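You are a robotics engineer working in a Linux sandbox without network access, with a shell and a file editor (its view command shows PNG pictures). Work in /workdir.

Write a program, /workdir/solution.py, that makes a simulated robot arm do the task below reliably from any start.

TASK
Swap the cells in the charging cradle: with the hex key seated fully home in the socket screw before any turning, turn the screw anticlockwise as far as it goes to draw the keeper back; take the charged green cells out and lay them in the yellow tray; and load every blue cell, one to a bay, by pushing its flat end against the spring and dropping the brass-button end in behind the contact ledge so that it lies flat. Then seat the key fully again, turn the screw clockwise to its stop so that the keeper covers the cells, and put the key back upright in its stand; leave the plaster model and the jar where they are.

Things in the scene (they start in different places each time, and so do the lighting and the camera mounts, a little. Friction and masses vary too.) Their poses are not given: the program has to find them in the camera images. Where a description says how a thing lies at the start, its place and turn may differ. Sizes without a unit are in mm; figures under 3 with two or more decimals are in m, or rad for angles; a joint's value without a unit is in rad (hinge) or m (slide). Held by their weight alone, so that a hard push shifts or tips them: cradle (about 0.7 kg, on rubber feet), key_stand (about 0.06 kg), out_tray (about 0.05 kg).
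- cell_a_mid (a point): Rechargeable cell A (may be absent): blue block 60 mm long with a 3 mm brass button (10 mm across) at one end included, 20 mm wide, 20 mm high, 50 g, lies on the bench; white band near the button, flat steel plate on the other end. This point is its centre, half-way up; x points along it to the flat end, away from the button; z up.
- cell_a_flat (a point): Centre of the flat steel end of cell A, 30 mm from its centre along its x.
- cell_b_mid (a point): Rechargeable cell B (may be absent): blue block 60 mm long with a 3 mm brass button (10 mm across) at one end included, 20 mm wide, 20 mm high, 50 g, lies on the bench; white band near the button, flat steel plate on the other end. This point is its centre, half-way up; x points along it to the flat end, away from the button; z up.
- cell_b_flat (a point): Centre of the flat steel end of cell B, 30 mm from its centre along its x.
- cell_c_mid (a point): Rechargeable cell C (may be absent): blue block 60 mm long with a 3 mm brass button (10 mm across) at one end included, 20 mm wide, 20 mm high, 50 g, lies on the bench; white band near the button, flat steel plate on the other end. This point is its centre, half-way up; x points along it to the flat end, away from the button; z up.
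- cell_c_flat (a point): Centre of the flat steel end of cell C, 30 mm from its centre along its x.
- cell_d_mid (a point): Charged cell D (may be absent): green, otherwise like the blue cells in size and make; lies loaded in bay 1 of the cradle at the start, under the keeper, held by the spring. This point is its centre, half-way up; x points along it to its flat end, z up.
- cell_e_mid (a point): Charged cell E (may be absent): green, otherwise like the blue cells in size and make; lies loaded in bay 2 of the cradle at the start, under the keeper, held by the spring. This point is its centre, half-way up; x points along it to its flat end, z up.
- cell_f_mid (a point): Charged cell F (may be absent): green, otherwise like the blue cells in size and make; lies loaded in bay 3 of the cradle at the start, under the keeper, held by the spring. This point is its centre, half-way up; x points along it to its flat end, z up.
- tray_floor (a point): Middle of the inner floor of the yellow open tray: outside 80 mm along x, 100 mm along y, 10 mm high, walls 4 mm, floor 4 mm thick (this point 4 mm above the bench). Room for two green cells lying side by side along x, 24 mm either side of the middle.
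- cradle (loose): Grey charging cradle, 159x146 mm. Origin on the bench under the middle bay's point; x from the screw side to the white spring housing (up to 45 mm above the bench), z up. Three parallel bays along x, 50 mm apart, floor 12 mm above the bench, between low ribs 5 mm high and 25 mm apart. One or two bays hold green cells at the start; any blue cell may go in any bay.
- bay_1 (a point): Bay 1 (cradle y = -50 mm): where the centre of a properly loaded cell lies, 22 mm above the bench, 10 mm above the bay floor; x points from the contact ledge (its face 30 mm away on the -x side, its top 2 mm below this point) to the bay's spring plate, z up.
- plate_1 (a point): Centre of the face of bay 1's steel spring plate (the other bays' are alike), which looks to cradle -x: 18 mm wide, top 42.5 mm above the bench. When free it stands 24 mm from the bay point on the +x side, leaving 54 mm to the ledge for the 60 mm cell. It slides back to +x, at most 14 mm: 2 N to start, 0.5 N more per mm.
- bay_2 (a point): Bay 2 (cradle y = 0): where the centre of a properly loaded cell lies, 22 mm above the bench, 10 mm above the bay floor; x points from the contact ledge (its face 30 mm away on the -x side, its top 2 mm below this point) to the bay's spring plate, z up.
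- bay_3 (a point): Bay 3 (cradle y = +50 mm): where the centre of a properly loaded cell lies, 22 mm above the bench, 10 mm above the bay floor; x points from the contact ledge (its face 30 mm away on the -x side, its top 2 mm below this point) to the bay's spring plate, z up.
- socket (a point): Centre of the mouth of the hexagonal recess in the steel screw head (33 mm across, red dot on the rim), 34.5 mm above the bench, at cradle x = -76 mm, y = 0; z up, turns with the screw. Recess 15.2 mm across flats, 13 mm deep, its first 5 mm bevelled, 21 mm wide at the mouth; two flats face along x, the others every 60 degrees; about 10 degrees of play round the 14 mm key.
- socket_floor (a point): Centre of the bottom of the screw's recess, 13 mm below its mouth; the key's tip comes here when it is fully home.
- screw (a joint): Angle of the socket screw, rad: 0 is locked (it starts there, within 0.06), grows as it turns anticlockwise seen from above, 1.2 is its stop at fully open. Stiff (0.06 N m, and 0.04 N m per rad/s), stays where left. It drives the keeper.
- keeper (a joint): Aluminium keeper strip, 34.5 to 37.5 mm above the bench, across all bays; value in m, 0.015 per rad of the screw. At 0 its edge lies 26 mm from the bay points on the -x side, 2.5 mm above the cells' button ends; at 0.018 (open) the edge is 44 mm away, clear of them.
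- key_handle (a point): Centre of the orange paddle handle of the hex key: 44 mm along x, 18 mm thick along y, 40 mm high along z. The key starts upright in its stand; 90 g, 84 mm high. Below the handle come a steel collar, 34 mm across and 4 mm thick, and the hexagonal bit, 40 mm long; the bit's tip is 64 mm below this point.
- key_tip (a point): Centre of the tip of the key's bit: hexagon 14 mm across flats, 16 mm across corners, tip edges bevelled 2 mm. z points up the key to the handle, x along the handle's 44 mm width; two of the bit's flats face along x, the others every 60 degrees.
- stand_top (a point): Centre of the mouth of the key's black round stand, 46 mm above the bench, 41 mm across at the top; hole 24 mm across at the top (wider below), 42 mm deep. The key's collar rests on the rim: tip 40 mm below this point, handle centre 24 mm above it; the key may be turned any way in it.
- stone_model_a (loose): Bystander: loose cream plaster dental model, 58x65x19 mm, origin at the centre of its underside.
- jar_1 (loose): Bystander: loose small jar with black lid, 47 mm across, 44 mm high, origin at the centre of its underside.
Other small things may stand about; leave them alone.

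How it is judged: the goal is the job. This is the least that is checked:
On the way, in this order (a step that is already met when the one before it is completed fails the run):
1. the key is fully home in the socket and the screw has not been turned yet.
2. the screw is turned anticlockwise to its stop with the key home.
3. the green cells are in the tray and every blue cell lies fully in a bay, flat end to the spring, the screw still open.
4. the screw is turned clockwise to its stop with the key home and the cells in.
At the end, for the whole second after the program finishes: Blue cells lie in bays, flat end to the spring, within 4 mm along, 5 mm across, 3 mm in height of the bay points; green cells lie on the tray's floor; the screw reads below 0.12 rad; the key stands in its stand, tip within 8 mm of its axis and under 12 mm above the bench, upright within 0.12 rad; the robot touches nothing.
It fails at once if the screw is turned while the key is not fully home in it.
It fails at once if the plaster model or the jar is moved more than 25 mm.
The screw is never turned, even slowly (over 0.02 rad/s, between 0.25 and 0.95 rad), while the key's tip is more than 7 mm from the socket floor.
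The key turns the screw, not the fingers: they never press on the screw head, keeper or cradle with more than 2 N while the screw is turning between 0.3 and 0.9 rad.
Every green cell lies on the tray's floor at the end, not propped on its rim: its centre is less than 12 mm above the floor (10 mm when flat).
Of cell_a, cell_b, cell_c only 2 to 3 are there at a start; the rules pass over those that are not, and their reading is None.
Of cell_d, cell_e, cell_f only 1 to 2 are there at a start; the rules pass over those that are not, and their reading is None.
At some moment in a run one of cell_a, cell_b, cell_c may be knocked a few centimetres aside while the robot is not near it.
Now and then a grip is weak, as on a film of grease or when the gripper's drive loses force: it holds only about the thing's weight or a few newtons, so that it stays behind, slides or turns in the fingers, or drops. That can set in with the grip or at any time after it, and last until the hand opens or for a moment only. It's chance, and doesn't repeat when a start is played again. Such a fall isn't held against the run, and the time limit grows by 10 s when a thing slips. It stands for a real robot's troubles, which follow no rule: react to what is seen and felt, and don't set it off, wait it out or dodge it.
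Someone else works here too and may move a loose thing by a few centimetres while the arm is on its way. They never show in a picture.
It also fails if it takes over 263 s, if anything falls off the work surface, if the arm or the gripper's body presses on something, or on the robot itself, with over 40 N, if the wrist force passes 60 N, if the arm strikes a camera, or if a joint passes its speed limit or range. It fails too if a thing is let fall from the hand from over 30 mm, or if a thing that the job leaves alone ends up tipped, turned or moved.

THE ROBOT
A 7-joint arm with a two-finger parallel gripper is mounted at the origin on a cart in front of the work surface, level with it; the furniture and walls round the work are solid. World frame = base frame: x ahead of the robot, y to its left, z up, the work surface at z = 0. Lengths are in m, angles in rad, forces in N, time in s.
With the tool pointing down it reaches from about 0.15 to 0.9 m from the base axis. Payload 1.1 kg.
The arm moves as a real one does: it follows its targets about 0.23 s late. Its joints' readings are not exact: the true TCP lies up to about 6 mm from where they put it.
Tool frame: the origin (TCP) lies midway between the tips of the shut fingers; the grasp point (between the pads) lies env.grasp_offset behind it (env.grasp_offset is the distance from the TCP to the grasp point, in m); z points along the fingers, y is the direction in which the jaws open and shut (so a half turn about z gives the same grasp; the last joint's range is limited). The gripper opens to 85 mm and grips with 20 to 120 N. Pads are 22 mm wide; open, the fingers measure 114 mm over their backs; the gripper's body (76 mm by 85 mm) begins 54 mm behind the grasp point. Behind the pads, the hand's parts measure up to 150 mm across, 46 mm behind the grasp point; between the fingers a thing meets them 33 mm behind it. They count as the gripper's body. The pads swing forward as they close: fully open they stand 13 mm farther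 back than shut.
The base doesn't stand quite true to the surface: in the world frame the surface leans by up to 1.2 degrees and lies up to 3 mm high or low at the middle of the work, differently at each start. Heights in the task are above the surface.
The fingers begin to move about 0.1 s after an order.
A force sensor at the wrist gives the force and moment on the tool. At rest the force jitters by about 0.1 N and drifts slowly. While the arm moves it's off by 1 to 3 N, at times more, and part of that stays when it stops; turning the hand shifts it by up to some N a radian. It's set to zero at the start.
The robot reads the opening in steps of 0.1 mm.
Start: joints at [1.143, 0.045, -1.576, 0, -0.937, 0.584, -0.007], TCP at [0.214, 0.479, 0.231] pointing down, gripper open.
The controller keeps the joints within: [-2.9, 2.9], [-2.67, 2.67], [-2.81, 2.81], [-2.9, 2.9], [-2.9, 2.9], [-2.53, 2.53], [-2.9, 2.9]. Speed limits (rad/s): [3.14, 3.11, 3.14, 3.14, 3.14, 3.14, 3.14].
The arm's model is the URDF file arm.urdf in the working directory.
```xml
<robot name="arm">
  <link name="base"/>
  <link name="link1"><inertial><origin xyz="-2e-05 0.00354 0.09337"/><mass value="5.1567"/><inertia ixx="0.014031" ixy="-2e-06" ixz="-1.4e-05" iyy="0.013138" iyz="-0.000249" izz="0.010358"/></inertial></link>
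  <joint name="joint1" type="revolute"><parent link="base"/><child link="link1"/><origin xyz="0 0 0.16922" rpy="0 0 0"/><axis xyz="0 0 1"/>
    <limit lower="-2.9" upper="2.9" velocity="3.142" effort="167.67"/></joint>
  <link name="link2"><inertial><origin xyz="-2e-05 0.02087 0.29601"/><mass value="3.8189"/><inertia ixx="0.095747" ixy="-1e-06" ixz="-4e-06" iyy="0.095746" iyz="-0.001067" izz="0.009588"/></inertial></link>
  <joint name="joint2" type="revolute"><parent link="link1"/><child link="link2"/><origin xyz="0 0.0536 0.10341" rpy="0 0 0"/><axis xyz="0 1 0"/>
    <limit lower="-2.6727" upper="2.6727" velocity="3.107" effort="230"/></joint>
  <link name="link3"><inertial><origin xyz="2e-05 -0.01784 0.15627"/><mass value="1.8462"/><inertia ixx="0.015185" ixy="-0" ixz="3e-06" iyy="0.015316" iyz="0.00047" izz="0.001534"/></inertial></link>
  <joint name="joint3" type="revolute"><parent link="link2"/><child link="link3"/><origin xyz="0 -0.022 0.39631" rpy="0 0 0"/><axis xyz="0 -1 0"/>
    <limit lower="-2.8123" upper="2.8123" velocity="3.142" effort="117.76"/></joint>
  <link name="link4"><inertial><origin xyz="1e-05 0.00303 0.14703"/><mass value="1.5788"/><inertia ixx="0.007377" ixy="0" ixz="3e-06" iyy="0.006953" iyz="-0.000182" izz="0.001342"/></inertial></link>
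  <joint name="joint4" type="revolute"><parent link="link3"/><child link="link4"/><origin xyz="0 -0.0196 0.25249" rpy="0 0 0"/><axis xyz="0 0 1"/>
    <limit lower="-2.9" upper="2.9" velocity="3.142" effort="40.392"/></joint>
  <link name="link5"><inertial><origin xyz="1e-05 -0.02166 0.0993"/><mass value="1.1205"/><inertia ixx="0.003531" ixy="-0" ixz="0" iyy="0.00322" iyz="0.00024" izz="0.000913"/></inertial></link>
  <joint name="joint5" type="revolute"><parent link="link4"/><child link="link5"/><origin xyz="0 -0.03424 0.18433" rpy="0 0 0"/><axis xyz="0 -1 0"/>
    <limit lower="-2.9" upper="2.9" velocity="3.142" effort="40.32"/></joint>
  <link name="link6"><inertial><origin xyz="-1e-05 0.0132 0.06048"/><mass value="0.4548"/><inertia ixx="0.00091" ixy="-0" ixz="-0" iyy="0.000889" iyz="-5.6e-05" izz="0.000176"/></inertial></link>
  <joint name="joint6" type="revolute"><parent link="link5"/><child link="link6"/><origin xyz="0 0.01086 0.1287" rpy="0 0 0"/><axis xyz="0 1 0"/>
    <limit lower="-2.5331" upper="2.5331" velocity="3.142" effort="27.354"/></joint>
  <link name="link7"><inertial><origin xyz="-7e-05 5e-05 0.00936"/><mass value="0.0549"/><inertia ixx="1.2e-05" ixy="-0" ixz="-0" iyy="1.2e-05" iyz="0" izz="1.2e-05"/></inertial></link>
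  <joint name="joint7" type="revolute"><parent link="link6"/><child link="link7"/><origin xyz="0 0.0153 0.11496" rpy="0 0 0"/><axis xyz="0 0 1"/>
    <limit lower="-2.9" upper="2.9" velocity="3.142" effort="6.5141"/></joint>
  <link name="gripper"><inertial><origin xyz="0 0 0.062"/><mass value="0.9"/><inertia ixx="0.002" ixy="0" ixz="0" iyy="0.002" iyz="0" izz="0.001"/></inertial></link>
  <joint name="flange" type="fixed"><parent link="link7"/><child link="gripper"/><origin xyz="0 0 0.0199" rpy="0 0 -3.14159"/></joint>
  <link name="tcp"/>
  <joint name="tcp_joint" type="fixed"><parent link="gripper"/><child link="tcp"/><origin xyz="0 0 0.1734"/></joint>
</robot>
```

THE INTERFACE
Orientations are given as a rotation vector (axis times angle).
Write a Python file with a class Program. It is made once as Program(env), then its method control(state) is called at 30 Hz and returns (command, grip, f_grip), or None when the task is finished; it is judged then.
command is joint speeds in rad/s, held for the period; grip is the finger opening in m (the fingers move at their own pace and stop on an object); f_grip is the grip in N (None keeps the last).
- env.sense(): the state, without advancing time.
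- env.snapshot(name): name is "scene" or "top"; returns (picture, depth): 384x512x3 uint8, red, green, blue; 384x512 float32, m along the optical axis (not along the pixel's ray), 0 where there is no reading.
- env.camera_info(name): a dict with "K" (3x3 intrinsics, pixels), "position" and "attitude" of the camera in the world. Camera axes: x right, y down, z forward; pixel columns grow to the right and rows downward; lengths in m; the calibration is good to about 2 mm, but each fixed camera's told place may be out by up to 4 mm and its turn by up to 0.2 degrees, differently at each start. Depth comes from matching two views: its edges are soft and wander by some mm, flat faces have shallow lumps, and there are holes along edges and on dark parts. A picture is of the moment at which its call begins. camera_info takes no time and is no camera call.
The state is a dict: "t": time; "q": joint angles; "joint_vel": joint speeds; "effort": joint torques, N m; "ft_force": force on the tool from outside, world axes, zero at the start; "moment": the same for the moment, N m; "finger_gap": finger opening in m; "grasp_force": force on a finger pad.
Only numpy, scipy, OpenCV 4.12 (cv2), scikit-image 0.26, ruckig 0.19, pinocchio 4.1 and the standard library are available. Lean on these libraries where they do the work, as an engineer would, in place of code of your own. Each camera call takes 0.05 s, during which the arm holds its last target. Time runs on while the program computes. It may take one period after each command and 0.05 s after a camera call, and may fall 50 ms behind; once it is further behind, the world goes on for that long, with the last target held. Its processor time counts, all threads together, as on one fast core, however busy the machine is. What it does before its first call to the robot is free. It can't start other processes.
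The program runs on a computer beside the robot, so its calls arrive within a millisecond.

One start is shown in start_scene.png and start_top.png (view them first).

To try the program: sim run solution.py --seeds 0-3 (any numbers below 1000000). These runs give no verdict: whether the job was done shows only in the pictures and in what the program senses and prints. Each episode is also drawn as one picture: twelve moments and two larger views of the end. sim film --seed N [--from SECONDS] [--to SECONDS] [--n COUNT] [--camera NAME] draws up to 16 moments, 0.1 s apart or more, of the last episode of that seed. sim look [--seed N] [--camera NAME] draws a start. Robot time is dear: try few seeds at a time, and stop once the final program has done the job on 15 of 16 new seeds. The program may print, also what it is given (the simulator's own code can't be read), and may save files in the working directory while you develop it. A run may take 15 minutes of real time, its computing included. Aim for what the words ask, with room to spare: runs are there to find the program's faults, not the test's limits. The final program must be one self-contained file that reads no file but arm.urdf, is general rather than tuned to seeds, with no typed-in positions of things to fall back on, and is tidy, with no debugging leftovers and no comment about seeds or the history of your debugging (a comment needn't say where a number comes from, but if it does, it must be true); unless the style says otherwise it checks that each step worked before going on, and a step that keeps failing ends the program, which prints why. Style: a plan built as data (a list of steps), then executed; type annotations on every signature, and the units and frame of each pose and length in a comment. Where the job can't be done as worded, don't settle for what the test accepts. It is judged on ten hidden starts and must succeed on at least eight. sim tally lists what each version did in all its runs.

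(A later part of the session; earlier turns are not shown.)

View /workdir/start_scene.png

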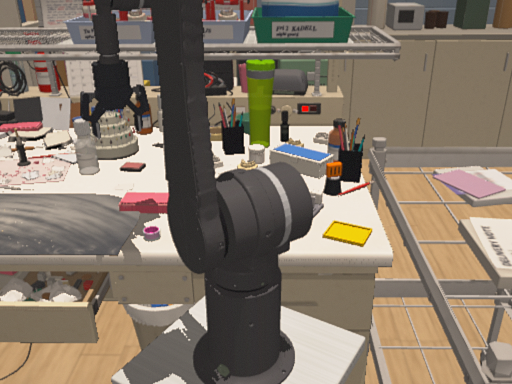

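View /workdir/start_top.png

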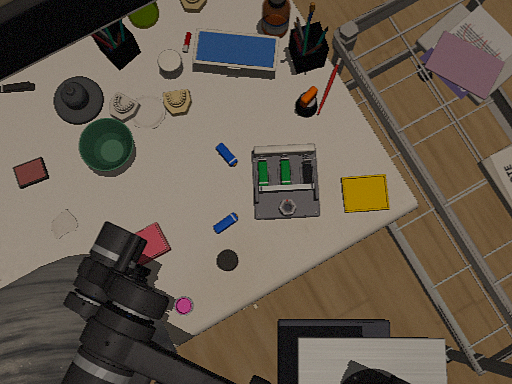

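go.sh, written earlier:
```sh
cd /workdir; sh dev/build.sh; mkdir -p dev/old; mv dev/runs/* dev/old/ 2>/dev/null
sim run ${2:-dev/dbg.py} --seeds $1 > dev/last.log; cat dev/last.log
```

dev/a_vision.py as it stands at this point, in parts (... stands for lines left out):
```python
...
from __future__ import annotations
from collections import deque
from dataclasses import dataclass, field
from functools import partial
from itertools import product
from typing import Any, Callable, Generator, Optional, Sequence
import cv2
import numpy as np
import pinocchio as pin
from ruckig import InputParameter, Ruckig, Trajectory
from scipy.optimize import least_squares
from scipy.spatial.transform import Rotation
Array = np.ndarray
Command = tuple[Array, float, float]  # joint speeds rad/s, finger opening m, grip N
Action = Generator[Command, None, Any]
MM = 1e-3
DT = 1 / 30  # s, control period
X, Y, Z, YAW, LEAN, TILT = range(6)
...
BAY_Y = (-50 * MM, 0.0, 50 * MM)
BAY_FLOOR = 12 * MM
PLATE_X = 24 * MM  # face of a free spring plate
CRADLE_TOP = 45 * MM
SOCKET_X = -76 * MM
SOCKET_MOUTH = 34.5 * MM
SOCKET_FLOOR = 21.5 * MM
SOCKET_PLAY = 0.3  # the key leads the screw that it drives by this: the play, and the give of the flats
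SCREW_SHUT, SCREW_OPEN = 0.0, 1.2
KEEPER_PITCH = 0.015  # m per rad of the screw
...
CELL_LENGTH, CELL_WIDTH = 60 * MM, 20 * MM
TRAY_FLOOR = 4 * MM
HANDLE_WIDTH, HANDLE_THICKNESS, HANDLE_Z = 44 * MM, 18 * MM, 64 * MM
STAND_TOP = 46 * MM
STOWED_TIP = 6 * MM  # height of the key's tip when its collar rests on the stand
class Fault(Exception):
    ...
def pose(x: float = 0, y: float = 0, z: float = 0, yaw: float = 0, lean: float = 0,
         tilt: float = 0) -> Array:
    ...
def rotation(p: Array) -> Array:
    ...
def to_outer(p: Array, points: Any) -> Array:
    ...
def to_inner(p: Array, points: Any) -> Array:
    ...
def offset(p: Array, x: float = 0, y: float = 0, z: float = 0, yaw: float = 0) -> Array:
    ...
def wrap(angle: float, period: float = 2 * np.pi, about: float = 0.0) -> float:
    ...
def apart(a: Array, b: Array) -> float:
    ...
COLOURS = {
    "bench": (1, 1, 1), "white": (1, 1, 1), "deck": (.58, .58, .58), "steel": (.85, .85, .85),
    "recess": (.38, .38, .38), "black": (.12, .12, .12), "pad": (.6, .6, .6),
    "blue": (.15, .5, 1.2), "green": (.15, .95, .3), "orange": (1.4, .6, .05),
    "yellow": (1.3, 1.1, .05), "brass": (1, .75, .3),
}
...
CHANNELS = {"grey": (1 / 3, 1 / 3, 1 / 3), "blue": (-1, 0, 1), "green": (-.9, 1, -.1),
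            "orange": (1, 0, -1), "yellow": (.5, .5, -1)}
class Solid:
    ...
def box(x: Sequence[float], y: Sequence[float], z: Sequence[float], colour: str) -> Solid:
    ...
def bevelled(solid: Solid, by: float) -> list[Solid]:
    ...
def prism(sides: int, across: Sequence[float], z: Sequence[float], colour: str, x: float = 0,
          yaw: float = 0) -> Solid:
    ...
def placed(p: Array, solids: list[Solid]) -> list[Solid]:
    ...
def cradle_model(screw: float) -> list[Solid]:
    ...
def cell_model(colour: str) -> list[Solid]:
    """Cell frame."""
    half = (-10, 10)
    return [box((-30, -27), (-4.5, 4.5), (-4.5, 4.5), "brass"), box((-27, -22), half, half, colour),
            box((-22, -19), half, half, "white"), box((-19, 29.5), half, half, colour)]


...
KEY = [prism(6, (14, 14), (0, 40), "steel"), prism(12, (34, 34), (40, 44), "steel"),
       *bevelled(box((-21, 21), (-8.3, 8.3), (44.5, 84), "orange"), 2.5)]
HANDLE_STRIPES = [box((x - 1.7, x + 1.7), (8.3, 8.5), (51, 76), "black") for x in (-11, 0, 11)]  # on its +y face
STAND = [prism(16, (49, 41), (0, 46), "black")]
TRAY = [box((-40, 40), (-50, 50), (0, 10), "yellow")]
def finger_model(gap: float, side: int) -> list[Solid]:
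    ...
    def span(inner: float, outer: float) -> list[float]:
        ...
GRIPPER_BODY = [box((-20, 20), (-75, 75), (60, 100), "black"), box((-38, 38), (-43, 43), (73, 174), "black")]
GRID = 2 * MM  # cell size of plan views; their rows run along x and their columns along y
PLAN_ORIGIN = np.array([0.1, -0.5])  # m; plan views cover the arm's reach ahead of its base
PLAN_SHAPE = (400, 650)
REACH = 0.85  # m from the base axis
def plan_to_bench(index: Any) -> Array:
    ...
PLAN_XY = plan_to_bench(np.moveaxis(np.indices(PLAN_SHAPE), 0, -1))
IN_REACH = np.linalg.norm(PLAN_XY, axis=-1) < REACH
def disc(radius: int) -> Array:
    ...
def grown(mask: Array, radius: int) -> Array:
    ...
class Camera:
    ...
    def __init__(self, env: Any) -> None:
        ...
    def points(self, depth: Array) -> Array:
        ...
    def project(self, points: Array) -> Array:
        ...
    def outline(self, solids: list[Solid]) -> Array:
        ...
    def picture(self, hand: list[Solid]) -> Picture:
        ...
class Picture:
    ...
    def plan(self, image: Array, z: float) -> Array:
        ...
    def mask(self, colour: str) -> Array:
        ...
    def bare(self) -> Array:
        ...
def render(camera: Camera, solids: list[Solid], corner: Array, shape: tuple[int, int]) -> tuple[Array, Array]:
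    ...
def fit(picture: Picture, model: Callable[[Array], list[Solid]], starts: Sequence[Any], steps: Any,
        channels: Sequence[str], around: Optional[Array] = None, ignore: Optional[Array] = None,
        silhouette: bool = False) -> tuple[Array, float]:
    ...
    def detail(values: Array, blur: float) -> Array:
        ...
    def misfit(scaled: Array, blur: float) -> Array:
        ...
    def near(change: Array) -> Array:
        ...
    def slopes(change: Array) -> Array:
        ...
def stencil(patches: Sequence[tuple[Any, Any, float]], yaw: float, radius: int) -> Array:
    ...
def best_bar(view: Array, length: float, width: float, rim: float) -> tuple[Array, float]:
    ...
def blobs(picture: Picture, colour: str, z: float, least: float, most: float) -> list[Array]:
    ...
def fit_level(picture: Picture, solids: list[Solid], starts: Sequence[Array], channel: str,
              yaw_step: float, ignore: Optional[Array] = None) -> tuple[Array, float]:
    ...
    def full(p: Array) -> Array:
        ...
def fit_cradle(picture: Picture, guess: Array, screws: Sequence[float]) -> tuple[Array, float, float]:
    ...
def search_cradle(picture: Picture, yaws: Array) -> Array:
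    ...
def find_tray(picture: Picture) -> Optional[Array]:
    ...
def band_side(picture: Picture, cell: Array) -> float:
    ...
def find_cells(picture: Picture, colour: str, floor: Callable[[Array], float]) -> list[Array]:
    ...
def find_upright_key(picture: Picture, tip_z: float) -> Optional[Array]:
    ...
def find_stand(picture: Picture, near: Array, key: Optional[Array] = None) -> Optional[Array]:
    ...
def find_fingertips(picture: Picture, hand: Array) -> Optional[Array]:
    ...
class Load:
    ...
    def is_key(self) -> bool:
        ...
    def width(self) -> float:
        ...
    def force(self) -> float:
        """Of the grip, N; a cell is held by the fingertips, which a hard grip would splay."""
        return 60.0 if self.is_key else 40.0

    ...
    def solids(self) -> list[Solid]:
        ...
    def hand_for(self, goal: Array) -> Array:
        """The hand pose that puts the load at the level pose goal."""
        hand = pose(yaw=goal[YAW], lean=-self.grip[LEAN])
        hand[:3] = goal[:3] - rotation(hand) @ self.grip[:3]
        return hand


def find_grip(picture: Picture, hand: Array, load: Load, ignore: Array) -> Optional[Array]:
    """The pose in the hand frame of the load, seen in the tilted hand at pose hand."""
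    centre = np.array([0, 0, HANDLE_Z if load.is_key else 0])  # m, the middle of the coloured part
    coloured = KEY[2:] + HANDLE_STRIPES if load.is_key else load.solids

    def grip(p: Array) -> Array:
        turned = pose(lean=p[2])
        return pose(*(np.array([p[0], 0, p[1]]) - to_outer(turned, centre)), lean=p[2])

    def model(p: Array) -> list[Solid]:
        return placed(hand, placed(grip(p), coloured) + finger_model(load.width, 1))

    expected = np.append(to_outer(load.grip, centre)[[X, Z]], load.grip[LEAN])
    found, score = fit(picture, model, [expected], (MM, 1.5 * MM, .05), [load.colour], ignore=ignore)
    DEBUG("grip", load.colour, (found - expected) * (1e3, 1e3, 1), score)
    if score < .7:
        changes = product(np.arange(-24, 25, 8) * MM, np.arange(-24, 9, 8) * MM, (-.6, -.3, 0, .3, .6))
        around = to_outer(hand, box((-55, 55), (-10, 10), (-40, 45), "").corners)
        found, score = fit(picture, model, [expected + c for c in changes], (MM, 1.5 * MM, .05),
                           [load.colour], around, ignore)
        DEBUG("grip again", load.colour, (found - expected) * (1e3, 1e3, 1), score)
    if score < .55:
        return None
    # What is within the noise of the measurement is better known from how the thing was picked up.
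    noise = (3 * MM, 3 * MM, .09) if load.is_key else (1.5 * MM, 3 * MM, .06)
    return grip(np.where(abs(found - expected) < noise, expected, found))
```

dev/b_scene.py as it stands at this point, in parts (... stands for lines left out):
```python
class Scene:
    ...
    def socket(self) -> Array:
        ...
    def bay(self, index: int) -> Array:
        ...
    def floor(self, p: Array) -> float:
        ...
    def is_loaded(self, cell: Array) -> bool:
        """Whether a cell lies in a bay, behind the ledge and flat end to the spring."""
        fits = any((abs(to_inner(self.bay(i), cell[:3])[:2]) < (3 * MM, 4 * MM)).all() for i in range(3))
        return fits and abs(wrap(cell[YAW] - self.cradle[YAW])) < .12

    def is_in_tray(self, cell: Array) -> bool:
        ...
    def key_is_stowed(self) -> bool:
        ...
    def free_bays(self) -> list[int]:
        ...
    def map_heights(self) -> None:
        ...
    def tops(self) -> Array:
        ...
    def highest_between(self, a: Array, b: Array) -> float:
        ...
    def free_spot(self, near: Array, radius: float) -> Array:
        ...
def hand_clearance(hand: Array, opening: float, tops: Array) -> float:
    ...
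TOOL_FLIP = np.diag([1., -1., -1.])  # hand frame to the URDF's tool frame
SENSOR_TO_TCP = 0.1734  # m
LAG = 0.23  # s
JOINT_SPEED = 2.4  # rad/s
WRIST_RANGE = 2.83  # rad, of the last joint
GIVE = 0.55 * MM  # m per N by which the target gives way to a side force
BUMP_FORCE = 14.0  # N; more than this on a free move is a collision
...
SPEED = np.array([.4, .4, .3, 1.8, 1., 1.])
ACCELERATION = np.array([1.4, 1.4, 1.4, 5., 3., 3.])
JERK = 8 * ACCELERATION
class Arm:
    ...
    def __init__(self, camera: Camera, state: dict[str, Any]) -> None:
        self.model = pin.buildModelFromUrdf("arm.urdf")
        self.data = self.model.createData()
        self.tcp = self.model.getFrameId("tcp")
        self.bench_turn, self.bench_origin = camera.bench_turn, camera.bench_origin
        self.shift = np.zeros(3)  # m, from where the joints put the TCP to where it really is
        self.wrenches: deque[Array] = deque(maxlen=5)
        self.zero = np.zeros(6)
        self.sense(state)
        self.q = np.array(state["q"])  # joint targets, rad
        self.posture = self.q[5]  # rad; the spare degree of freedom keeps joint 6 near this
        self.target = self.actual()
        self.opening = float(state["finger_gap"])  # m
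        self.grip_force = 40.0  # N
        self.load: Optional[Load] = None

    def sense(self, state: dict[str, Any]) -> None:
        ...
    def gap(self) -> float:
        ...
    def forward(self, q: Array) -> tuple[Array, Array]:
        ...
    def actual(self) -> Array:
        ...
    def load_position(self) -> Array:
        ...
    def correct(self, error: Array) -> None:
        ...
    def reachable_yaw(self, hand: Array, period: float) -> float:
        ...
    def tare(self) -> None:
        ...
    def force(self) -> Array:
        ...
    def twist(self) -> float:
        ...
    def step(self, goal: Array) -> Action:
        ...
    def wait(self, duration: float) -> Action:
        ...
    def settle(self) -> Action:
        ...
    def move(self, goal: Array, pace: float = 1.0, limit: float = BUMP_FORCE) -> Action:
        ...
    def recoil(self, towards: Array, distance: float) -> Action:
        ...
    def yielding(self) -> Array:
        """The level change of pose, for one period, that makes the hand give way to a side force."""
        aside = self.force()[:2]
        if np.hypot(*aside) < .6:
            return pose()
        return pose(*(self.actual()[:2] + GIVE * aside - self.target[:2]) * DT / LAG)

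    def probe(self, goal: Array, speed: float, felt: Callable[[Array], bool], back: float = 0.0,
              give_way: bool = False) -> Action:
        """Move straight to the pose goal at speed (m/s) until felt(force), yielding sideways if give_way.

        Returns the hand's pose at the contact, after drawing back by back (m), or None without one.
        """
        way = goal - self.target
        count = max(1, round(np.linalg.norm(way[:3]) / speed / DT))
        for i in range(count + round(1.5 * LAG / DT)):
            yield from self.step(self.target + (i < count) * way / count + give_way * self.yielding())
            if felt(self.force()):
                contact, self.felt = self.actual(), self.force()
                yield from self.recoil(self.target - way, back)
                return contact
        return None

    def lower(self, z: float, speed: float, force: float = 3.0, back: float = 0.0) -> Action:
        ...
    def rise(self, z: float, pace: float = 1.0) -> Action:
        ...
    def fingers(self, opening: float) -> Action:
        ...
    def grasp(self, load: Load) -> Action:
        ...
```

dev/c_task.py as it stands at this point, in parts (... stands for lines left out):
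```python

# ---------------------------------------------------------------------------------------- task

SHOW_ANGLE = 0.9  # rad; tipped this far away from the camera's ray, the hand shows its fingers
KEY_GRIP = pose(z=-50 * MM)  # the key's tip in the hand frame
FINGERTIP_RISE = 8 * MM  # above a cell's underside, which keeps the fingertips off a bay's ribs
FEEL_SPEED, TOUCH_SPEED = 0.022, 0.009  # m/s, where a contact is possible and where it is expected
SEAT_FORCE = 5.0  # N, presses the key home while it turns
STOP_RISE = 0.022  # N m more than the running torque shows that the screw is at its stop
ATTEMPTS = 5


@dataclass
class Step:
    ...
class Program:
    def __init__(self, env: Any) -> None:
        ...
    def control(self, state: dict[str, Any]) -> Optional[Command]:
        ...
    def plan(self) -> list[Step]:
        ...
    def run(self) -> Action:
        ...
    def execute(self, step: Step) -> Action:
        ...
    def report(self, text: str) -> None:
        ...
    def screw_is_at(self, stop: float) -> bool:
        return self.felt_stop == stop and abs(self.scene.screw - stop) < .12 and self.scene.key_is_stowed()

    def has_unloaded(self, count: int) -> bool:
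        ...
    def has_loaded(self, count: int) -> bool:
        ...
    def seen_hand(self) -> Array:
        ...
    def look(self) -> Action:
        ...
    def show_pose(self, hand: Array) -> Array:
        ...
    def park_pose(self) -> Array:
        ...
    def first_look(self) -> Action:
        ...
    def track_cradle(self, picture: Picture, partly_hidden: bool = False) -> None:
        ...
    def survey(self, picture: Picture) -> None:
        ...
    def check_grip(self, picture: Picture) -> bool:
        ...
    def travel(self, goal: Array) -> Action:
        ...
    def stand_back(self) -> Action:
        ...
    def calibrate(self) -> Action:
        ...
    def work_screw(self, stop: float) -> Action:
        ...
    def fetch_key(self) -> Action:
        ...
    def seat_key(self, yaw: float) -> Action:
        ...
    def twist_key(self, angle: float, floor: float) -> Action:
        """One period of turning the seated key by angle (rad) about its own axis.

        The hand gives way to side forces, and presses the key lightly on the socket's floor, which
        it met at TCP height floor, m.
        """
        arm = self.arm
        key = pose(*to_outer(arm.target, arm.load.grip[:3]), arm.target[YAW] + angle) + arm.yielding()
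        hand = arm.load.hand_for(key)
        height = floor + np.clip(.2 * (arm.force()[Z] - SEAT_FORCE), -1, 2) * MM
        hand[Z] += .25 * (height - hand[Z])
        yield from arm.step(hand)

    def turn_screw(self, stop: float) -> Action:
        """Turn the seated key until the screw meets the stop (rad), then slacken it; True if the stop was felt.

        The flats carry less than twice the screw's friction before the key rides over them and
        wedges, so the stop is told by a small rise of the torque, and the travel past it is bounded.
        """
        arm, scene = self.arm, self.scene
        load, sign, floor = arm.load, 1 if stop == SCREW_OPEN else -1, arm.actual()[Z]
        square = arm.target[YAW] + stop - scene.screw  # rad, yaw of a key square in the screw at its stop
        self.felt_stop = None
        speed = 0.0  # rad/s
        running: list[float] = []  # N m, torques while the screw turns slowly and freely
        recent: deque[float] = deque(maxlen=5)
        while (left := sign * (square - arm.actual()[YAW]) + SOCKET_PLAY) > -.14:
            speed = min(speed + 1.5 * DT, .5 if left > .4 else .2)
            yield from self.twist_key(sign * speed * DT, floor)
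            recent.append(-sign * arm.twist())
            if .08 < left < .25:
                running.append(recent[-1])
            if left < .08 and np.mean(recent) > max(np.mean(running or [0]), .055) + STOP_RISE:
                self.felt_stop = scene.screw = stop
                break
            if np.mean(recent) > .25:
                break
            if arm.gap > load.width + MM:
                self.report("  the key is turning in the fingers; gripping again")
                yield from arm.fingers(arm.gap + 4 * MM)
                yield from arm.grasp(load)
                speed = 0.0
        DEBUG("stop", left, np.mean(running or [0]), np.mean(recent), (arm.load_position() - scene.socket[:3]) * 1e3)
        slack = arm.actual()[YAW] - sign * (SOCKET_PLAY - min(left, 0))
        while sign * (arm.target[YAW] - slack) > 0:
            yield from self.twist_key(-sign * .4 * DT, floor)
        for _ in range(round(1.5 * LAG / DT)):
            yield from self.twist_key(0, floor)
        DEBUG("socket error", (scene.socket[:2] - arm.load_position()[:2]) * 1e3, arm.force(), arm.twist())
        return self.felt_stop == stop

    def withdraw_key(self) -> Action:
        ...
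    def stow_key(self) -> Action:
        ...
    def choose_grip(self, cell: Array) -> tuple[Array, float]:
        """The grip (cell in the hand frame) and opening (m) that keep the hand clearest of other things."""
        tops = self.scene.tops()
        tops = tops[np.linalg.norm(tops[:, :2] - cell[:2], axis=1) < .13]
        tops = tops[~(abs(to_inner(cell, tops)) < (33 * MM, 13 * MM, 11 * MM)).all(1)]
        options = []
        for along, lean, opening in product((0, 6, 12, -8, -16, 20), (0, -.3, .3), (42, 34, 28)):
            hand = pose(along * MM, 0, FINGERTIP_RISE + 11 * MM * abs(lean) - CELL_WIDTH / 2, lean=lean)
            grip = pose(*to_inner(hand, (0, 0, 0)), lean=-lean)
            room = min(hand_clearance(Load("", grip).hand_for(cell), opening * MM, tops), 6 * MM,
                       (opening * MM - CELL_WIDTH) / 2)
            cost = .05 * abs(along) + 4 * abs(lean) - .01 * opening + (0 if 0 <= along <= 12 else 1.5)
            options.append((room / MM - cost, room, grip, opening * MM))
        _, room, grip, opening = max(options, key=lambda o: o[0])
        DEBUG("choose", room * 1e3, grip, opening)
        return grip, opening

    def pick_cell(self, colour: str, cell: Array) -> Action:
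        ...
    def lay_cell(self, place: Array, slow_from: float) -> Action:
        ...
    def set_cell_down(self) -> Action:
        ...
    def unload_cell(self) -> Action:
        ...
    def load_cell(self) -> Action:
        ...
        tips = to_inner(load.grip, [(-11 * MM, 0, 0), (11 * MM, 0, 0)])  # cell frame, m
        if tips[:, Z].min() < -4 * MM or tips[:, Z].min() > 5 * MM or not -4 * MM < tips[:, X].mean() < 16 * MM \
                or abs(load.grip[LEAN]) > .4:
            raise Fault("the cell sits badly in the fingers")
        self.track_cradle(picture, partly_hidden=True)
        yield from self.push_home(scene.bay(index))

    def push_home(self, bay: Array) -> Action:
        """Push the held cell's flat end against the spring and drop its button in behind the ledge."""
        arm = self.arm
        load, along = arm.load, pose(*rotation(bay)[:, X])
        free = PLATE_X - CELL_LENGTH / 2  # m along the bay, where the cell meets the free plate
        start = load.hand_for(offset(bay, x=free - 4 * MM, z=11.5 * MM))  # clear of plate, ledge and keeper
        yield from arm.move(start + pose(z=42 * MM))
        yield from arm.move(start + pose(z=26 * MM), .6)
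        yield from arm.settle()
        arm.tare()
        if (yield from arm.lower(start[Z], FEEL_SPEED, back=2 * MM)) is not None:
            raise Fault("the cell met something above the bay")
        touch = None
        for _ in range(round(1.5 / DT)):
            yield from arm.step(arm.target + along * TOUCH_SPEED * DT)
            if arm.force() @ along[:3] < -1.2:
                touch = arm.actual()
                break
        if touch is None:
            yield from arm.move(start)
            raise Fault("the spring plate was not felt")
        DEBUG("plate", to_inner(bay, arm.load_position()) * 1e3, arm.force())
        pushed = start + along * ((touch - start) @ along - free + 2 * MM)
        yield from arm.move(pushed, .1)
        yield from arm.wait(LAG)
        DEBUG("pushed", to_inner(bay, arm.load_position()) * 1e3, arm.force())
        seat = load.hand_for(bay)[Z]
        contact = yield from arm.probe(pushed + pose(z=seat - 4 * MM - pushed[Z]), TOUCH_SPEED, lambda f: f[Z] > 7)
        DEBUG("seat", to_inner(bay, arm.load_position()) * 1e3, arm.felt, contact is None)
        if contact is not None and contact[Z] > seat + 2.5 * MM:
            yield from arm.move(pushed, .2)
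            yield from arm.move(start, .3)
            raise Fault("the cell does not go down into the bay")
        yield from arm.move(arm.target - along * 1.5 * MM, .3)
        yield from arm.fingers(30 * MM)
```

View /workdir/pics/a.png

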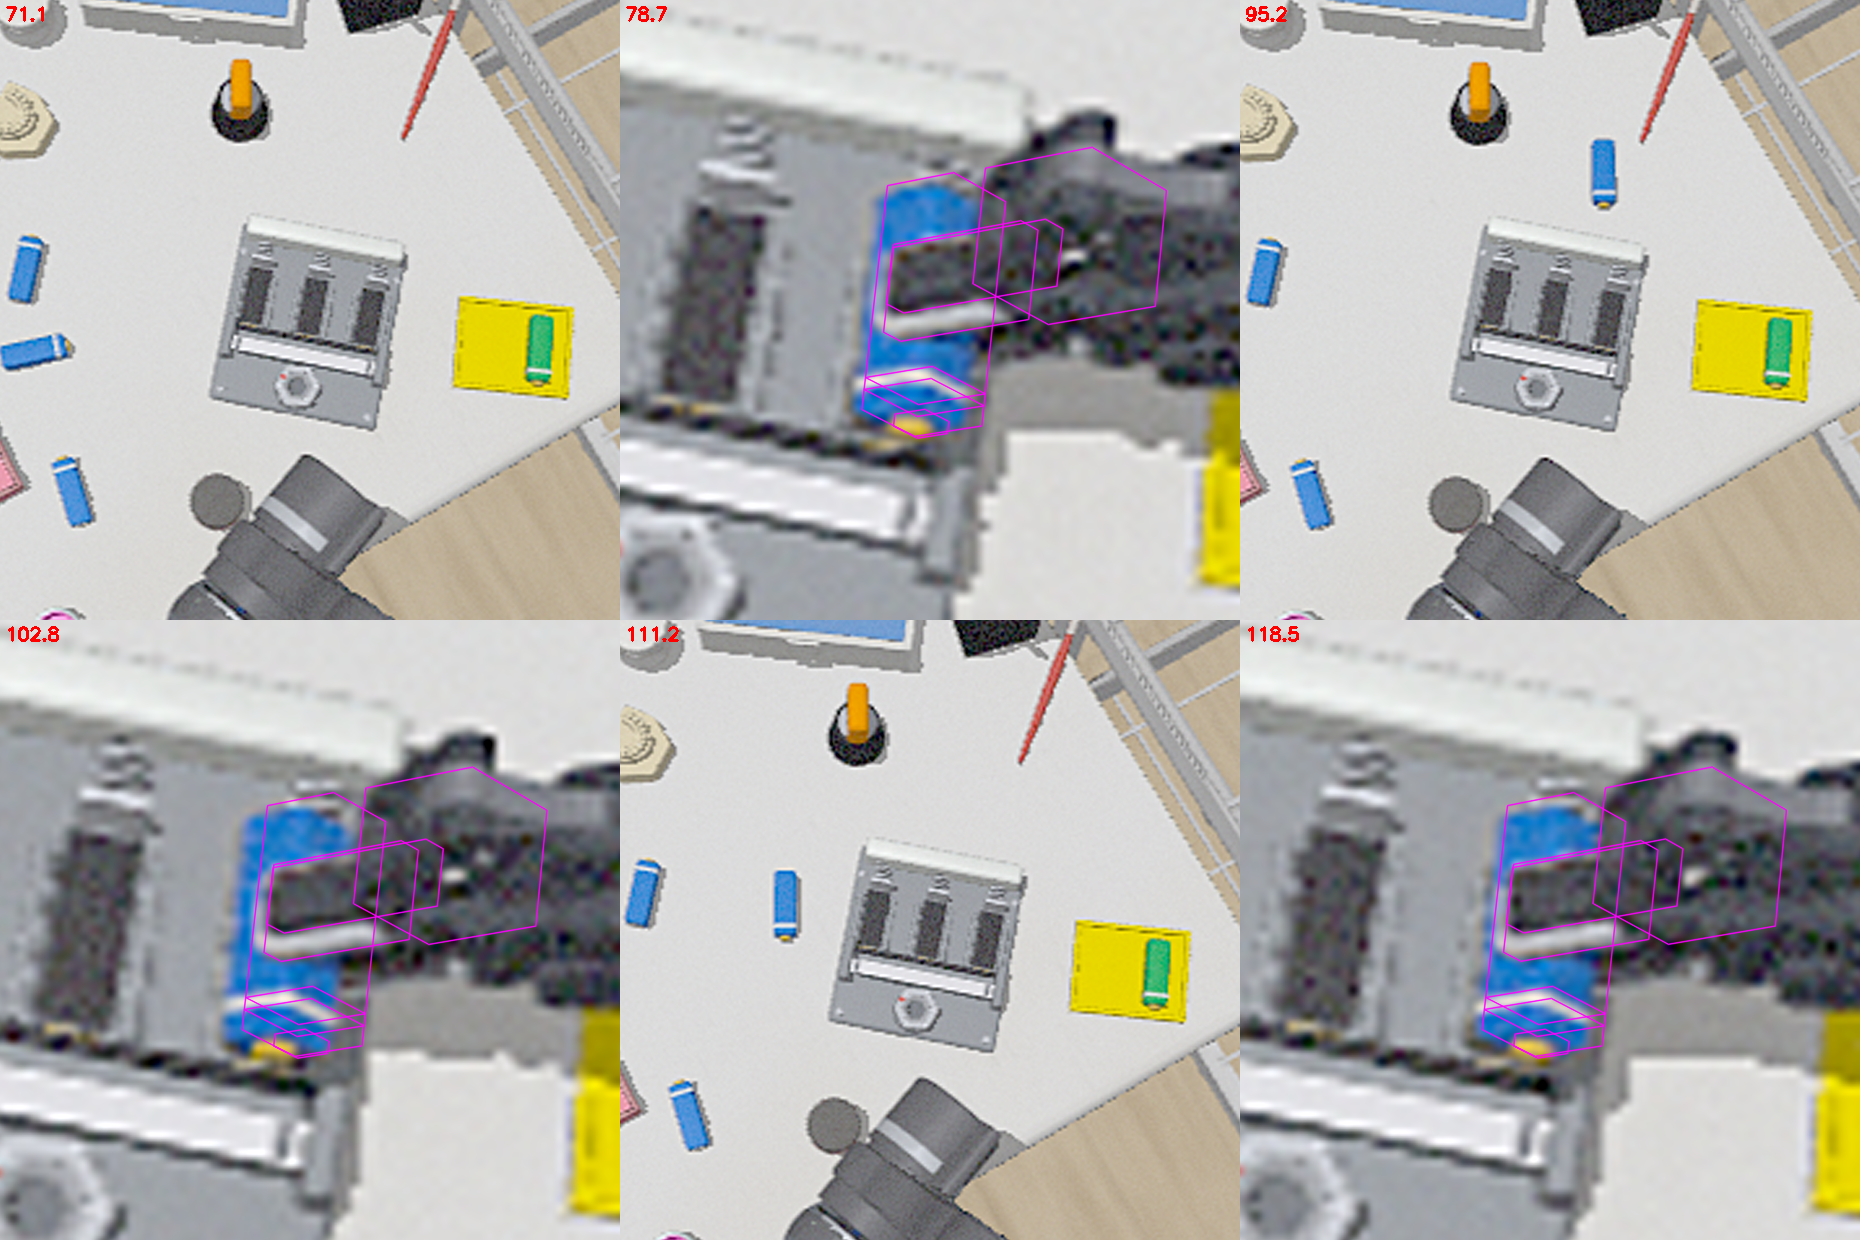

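```bash
cd /workdir; python - <<'E'
s=open('dev/a_vision.py').read()
s=s.replace('''puts the load at the level pose goal."""
        hand = pose(yaw=goal[YAW], lean=-self.grip[LEAN])''','''puts the load at the untilted pose goal."""
        hand = pose(yaw=goal[YAW], lean=goal[LEAN] - self.grip[LEAN])''')
s=s.replace("    half = (-10, 10)\n","    half = (-9.4, 9.4)  # the edges are rounded\n").replace("box((-19, 29.5), half","box((-19, 29), half")
s=s.replace("return 60.0 if self.is_key else 40.0","return 60.0 if self.is_key else 50.0")
s=s.replace("    if score < .7:\n        changes","    if score < .62:\n        changes").replace("    if score < .55:\n        return None\n    # What","    if score < .5:\n        return None\n    # What")
open('dev/a_vision.py','w').write(s)

s=open('dev/b_scene.py').read()
s=s.replace('''        fits = any((abs(to_inner(self.bay(i), cell[:3])[:2]) < (3 * MM, 4 * MM)).all() for i in range(3))
        return fits and''','''        places = [to_inner(self.bay(i), cell[:3]) for i in range(3)]
        # With its button up on the ledge it would lie 3 mm short.
        fits = any(-1.5 * MM < x < 4 * MM and abs(y) < 4 * MM for x, y, _ in places)
        return fits and''')
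s=s.replace('''    def probe(''','''    def pressing(self, hand: Array, force: float) -> Array:
        """The pose hand, at which the load just rests on something, raised or sunk to press with force, N."""
        sink = np.clip(.2 * (force - self.force()[Z]), -2, 2.5) * MM
        self.sink += .25 * (sink - self.sink)
        return hand - pose(z=self.sink)

    def probe(''')
s=s.replace("        self.grip_force = 40.0  # N\n","        self.grip_force = 40.0  # N\n        self.sink = 0.0  # m, of the target below a contact that is being pressed on\n        self.felt = np.zeros(3)  # N, the force at a probe's last contact\n")
s=s.replace("contact, self.felt = self.actual(), self.force()","contact, self.felt, self.sink = self.actual(), self.force(), -back")
open('dev/b_scene.py','w').write(s)

s=open('dev/c_task.py').read()
s=s.replace('''        height = floor + np.clip(.2 * (arm.force()[Z] - SEAT_FORCE), -1, 2) * MM
        hand[Z] += .25 * (height - hand[Z])
        yield from arm.step(hand)''','''        hand[Z] = floor
        yield from arm.step(arm.pressing(hand, SEAT_FORCE))''')
s=s.replace('''        return self.felt_stop == stop

''','''        # The seated key marks the socket exactly, which refines the arm's correction for the upright hand.
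        error = np.append(scene.socket[:2] - arm.load_position()[:2], 0)
        if self.felt_stop == stop and np.linalg.norm(error) < 5 * MM:
            arm.correct(.8 * error)
            self.show_error -= .8 * error
        return self.felt_stop == stop

''')
s=s.replace("product((0, 6, 12, -8, -16, 20)","product((6, 0, 12, -8, -16, 20)").replace("cost = .05 * abs(along)","cost = .05 * abs(along - 6)")
a=s.index('    def push_home(')
s=s[:a]+'''    def push_home(self, bay: Array) -> Action:
        """Push the held cell's flat end against the spring and drop its button in behind the ledge.

        The spring is stronger than the cradle's hold on the bench. So the cell goes in sloping and
        presses its flat end on the bay's floor all the while, which weighs the cradle down.
        """
        arm = self.arm
        load = arm.load

        def hand_at(plate: float, slope: float, rise: float = 0.0) -> Array:
            """The flat end's upper edge at plate along the bay, its lower edge rise above the floor (m)."""
            cell = pose(*to_outer(bay, (plate - CELL_WIDTH * np.sin(slope), 0, rise - CELL_WIDTH / 2)), bay[YAW], slope)
            cell[:3] = to_outer(cell, (-CELL_LENGTH / 2, 0, CELL_WIDTH / 2))
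            return load.hand_for(cell)

        start = hand_at(PLATE_X - 3 * MM, LOAD_SLOPE, 7 * MM)  # between plate and keeper, above the ribs
        yield from arm.move(start + pose(z=45 * MM))
        yield from arm.move(start + pose(z=30 * MM), .6)
        yield from arm.settle()
        arm.tare()
        if (yield from arm.lower(start[Z], FEEL_SPEED, back=2 * MM)) is not None:
            raise Fault("the cell met something above the bay")
        along = rotation(bay)[:, X]
        touch = yield from arm.probe(hand_at(PLATE_X + 7 * MM, LOAD_SLOPE, 7 * MM), TOUCH_SPEED,
                                     lambda force: force @ along < -1.2)
        if touch is None:
            yield from arm.move(start)
            raise Fault("the spring plate was not felt")
        late = to_inner(bay, touch[:3])[X] - to_inner(bay, hand_at(PLATE_X, LOAD_SLOPE, 7 * MM)[:3])[X]
        DEBUG("plate", late * 1e3, arm.felt)
        bay = offset(bay, x=late)
        for aside in (0, 2.5 * MM, -2.5 * MM):
            rest = hand_at(PLATE_X, LOAD_SLOPE) + pose(*rotation(bay)[:, Y] * aside)
            yield from arm.move(rest + pose(z=7 * MM), .3)
            contact = yield from arm.probe(rest - pose(z=5 * MM), TOUCH_SPEED, lambda force: force[Z] > 4.5)
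            DEBUG("floor", None if contact is None else (contact - rest)[:3] * 1e3, arm.felt)
            if contact is not None and contact[Z] < rest[Z] + 3.5 * MM:
                break
            yield from arm.rise(rest[Z] + 7 * MM, .3)
        else:
            yield from arm.move(start, .3)
            raise Fault("the bay's floor was not felt")
        bay = offset(bay, y=aside, z=contact[Z] - rest[Z])
        pushed = CELL_LENGTH / 2 + 3 * MM  # m along the bay; leaves the button clear of the ledge
        stages = [((PLATE_X, LOAD_SLOPE), .25), ((pushed, .2), 1.0), ((pushed, 0), 1.2), ((pushed, 0), 1.5 * LAG)]
        state = np.array(stages[0][0])
        for goal, duration in stages:
            for state in np.linspace(state, goal, round(duration / DT)):
                yield from arm.step(arm.pressing(hand_at(*state), LOAD_FORCE))
            DEBUG("stage", (arm.actual() - hand_at(*state))[:3] * 1e3, arm.force())
        yield from arm.move(arm.target - pose(*along) * 2 * MM, .3)
        yield from arm.fingers(30 * MM)
'''
s=s.replace("SEAT_FORCE =","LOAD_SLOPE = 0.24  # rad, flat end down, at which a cell goes into a bay\nLOAD_FORCE = 13.0  # N, presses a cell on the bay's floor while it pushes the spring\nSEAT_FORCE =")
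open('dev/c_task.py','w').write(s)
E
sh dev/go.sh 0; grep -v -E '\.[0-9] (blue|green|key|stand) \[' dev/runs/*.txt | tail -n +20
```

```text
seed 0: ran (177.33 s, 7.58 s of it while the program computed)
  peaks (forces smoothed over 0.04 s; joint_speed as a share of its limit): {'wrist_N': 33.06, 'joint_speed': 0.58}; upsets: ['cell_a knocked at 46.3 s']
  printed:
    dev/runs/1799224510023
       1.5 s  match the arm to the camera
      13.4 s  open the keeper
      46.7 s  lay green cell 1 in the tray
      61.0 s  load blue cell 1
      81.6 s  load blue cell 2
     102.6 s  load blue cell 2
     111.2 s    the cell sits badly in the fingers
     119.3 s  load blue cell 2
     138.9 s  load blue cell 2
     147.3 s    the cell sits badly in the fingers
     155.4 s  load blue cell 2
     175.2 s  stopped: could not load blue cell 2 in 5 attempts; last: the look afterwards does not show it done
seed 0 drawn, picture: /workdir/pics/film_17_0.png
1 run
        46.7 cradle [0.2146, 0.0503] 0.0004 1.2033 0.8212
        46.7 survey [[1.2233, 0.3379]] []
46.7 lay green cell 1 in the tray
        46.7 choose 6.0 [-0.006, 0.0, 0.002, 0.0, 0.0, 0.0] 0.034
        51.9 grasp 18.542 50.4424 [-2.6909, -2.079, 9.6855]
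        57.8 lay [0.6856, -0.3319, 0.4319]
        61.0 cradle [2.9263, -0.6717] 0.0032 1.2022 0.8289
        61.0 cradle again [2.9263, -0.6717] 0.0032 1.2022 0.8289
        61.0 survey [] [[-1.3147, -21.3018]]
61.0 load blue cell 1
        61.0 choose 6.0 [-0.006, 0.0, 0.002, 0.0, 0.0, 0.0] 0.042
        66.2 grasp 18.396 52.9831 [-1.539, -2.2533, 11.4181]
        69.3 grip blue [0.6168, -2.5612, -0.0013] 0.7129
        69.3 cradle [-0.0002, -0.0013] 0.0 1.2023 0.8124
        74.1 plate -0.1129 [-1.8638, -0.0631, -1.3125]
        75.2 floor [0.7149, 0.1229, 0.9145] [-4.0326, 1.2804, 6.1038]
        75.5 stage [0.6653, 0.1227, -0.1704] [-4.8343, 1.6631, 9.076]
        76.5 stage [-7.654, 1.4804, 0.306] [-15.2521, 5.7005, 16.6886]
        77.7 stage [-4.3611, 0.3752, 2.9216] [-17.0552, 3.1107, 25.0091]
        78.0 stage [-2.8726, 0.1692, 1.3323] [-12.4508, 2.8051, 22.5908]
        81.6 cradle [-0.0132, -0.07] -0.0009 1.2075 0.8287
        81.6 survey [[-0.6583, -50.0071]] [[-1.2715, -21.3469]]
81.6 load blue cell 2
        81.6 choose 6.0 [-0.006, 0.0, 0.002, 0.0, 0.0, 0.0] 0.042
        86.8 grasp 18.396 52.8026 [-1.7081, -1.6017, 11.2472]
        90.5 grip blue [1.603, -2.7475, 0.0116] 0.7297
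        90.5 cradle [0.0372, -0.0297] 0.0002 1.2096 0.8168
        95.3 plate 0.6896 [-1.5282, 0.8702, -0.8534]
        96.5 floor [0.6358, 0.0855, 0.7874] [-3.7197, 1.0384, 5.0506]
        96.7 stage [0.5829, 0.0793, -0.1803] [-4.6994, 1.5028, 7.5976]
        97.7 stage [-7.4041, 1.3776, 0.2843] [-15.1463, 5.0527, 16.8627]
        98.9 stage [-4.6075, 0.6616, 3.2028] [-17.4007, 0.7439, 26.0327]
        99.2 stage [-3.1059, 0.3858, 2.8306] [-17.4896, 2.2624, 30.0751]
        102.6 cradle [0.0108, -0.0131] 0.0 1.1999 0.8204
        102.6 survey [[-0.517, -49.9733], [-14.2129, 0.0069]] [[-1.1367, -21.3621]]
102.6 load blue cell 2
        102.6 choose 6.0 [-0.006, 0.0, 0.002, 0.0, 0.0, 0.0] 0.034
        107.4 grasp 18.688 51.7017 [-0.9111, -0.3273, 5.0563]
        111.2 grip blue [-1.8366, 3.9286, 0.1776] 0.6672
111.2   the cell sits badly in the fingers
        116.3 lay [0.5652, 0.3745, -1.6381]
        119.3 cradle [-4.813, -0.0903] 0.0021 1.2125 0.8183
        119.3 cradle again [-4.7555, -0.0823] 0.0028 1.2123 0.8225
        119.3 survey [[-0.7223, -49.9024]] [[-1.1602, -21.3143]]
119.3 load blue cell 2
        119.3 choose 6.0 [-0.006, 0.0, 0.002, 0.0, 0.0, 0.0] 0.042
        124.1 grasp 18.396 53.0417 [-2.2353, -1.3646, 12.9601]
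        126.9 grip blue [-2.3928, -2.013, -0.0027] 0.6813
        126.9 cradle [0.0004, -0.0004] 0.0 1.2123 0.8077
        131.7 plate 0.7072 [-1.5448, 0.849, -1.109]
        132.9 floor [0.6461, -0.0143, -0.1003] [-4.1798, 0.3829, 6.4936]
        133.2 stage [0.6027, 0.0131, -0.1239] [-4.8234, 0.028, 8.5465]
        134.2 stage [-7.7322, 1.5081, 0.3021] [-16.436, 4.8397, 17.1315]
        135.4 stage [-4.421, 0.726, 2.753] [-19.7261, 1.9466, 27.57]
        135.7 stage [-3.1182, 0.5437, 2.4768] [-14.7918, 0.748, 24.5836]
        138.9 cradle [-0.0305, -0.1083] -0.0016 1.2074 0.8125
        138.9 survey [[-1.0088, -49.8604], [-11.069, 0.2978]] [[-1.3193, -21.4045]]
138.9 load blue cell 2
        138.9 choose 6.0 [-0.006, 0.0, 0.002, 0.0, 0.0, 0.0] 0.034
        143.6 grasp 18.688 50.8262 [-0.821, -0.5878, 5.797]
        147.3 grip blue [-4.1335, 4.2312, 0.1567] 0.6417
147.3   the cell sits badly in the fingers
        152.3 lay [0.5669, 0.3719, -0.7251]
        155.4 cradle [-4.6318, 0.1735] 0.0015 1.2252 0.8208
        155.4 cradle again [-4.6706, 0.1993] 0.0014 1.2311 0.8212
        155.4 survey [[-0.6117, -49.9632]] [[-1.1733, -21.3158]]
155.4 load blue cell 2
        155.4 choose 6.0 [-0.006, 0.0, 0.002, 0.0, 0.0, 0.0] 0.042
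        160.2 grasp 18.396 53.0501 [-2.0182, -1.6583, 13.4691]
        163.0 grip blue [-2.8139, -1.9797, -0.0123] 0.6897
        163.0 cradle [0.0, 0.0] 0.0 1.2311 0.8089
        167.8 plate 0.5805 [-1.7254, 1.0427, -1.4133]
        169.0 floor [0.6217, -0.0042, -0.058] [-4.3816, 1.1429, 6.9066]
        169.3 stage [0.5771, 0.0254, -0.1251] [-4.8367, 0.4011, 9.1186]
        170.3 stage [-7.6642, 1.4777, 0.304] [-15.9047, 4.966, 17.0778]
        171.5 stage [-4.4041, 0.5619, 2.6898] [-19.9508, 2.2245, 27.807]
        171.8 stage [-3.2532, 0.4301, 2.4578] [-17.5565, 3.0547, 27.583]
        175.2 cradle [-0.0111, -0.0464] 0.0001 1.2027 0.8149
        175.2 survey [[-0.5241, -49.9334], [-14.1785, -0.0199]] [[-1.2109, -21.3625]]
175.2 stopped: could not load blue cell 2 in 5 attempts; last: the look afterwards does not show it done
```

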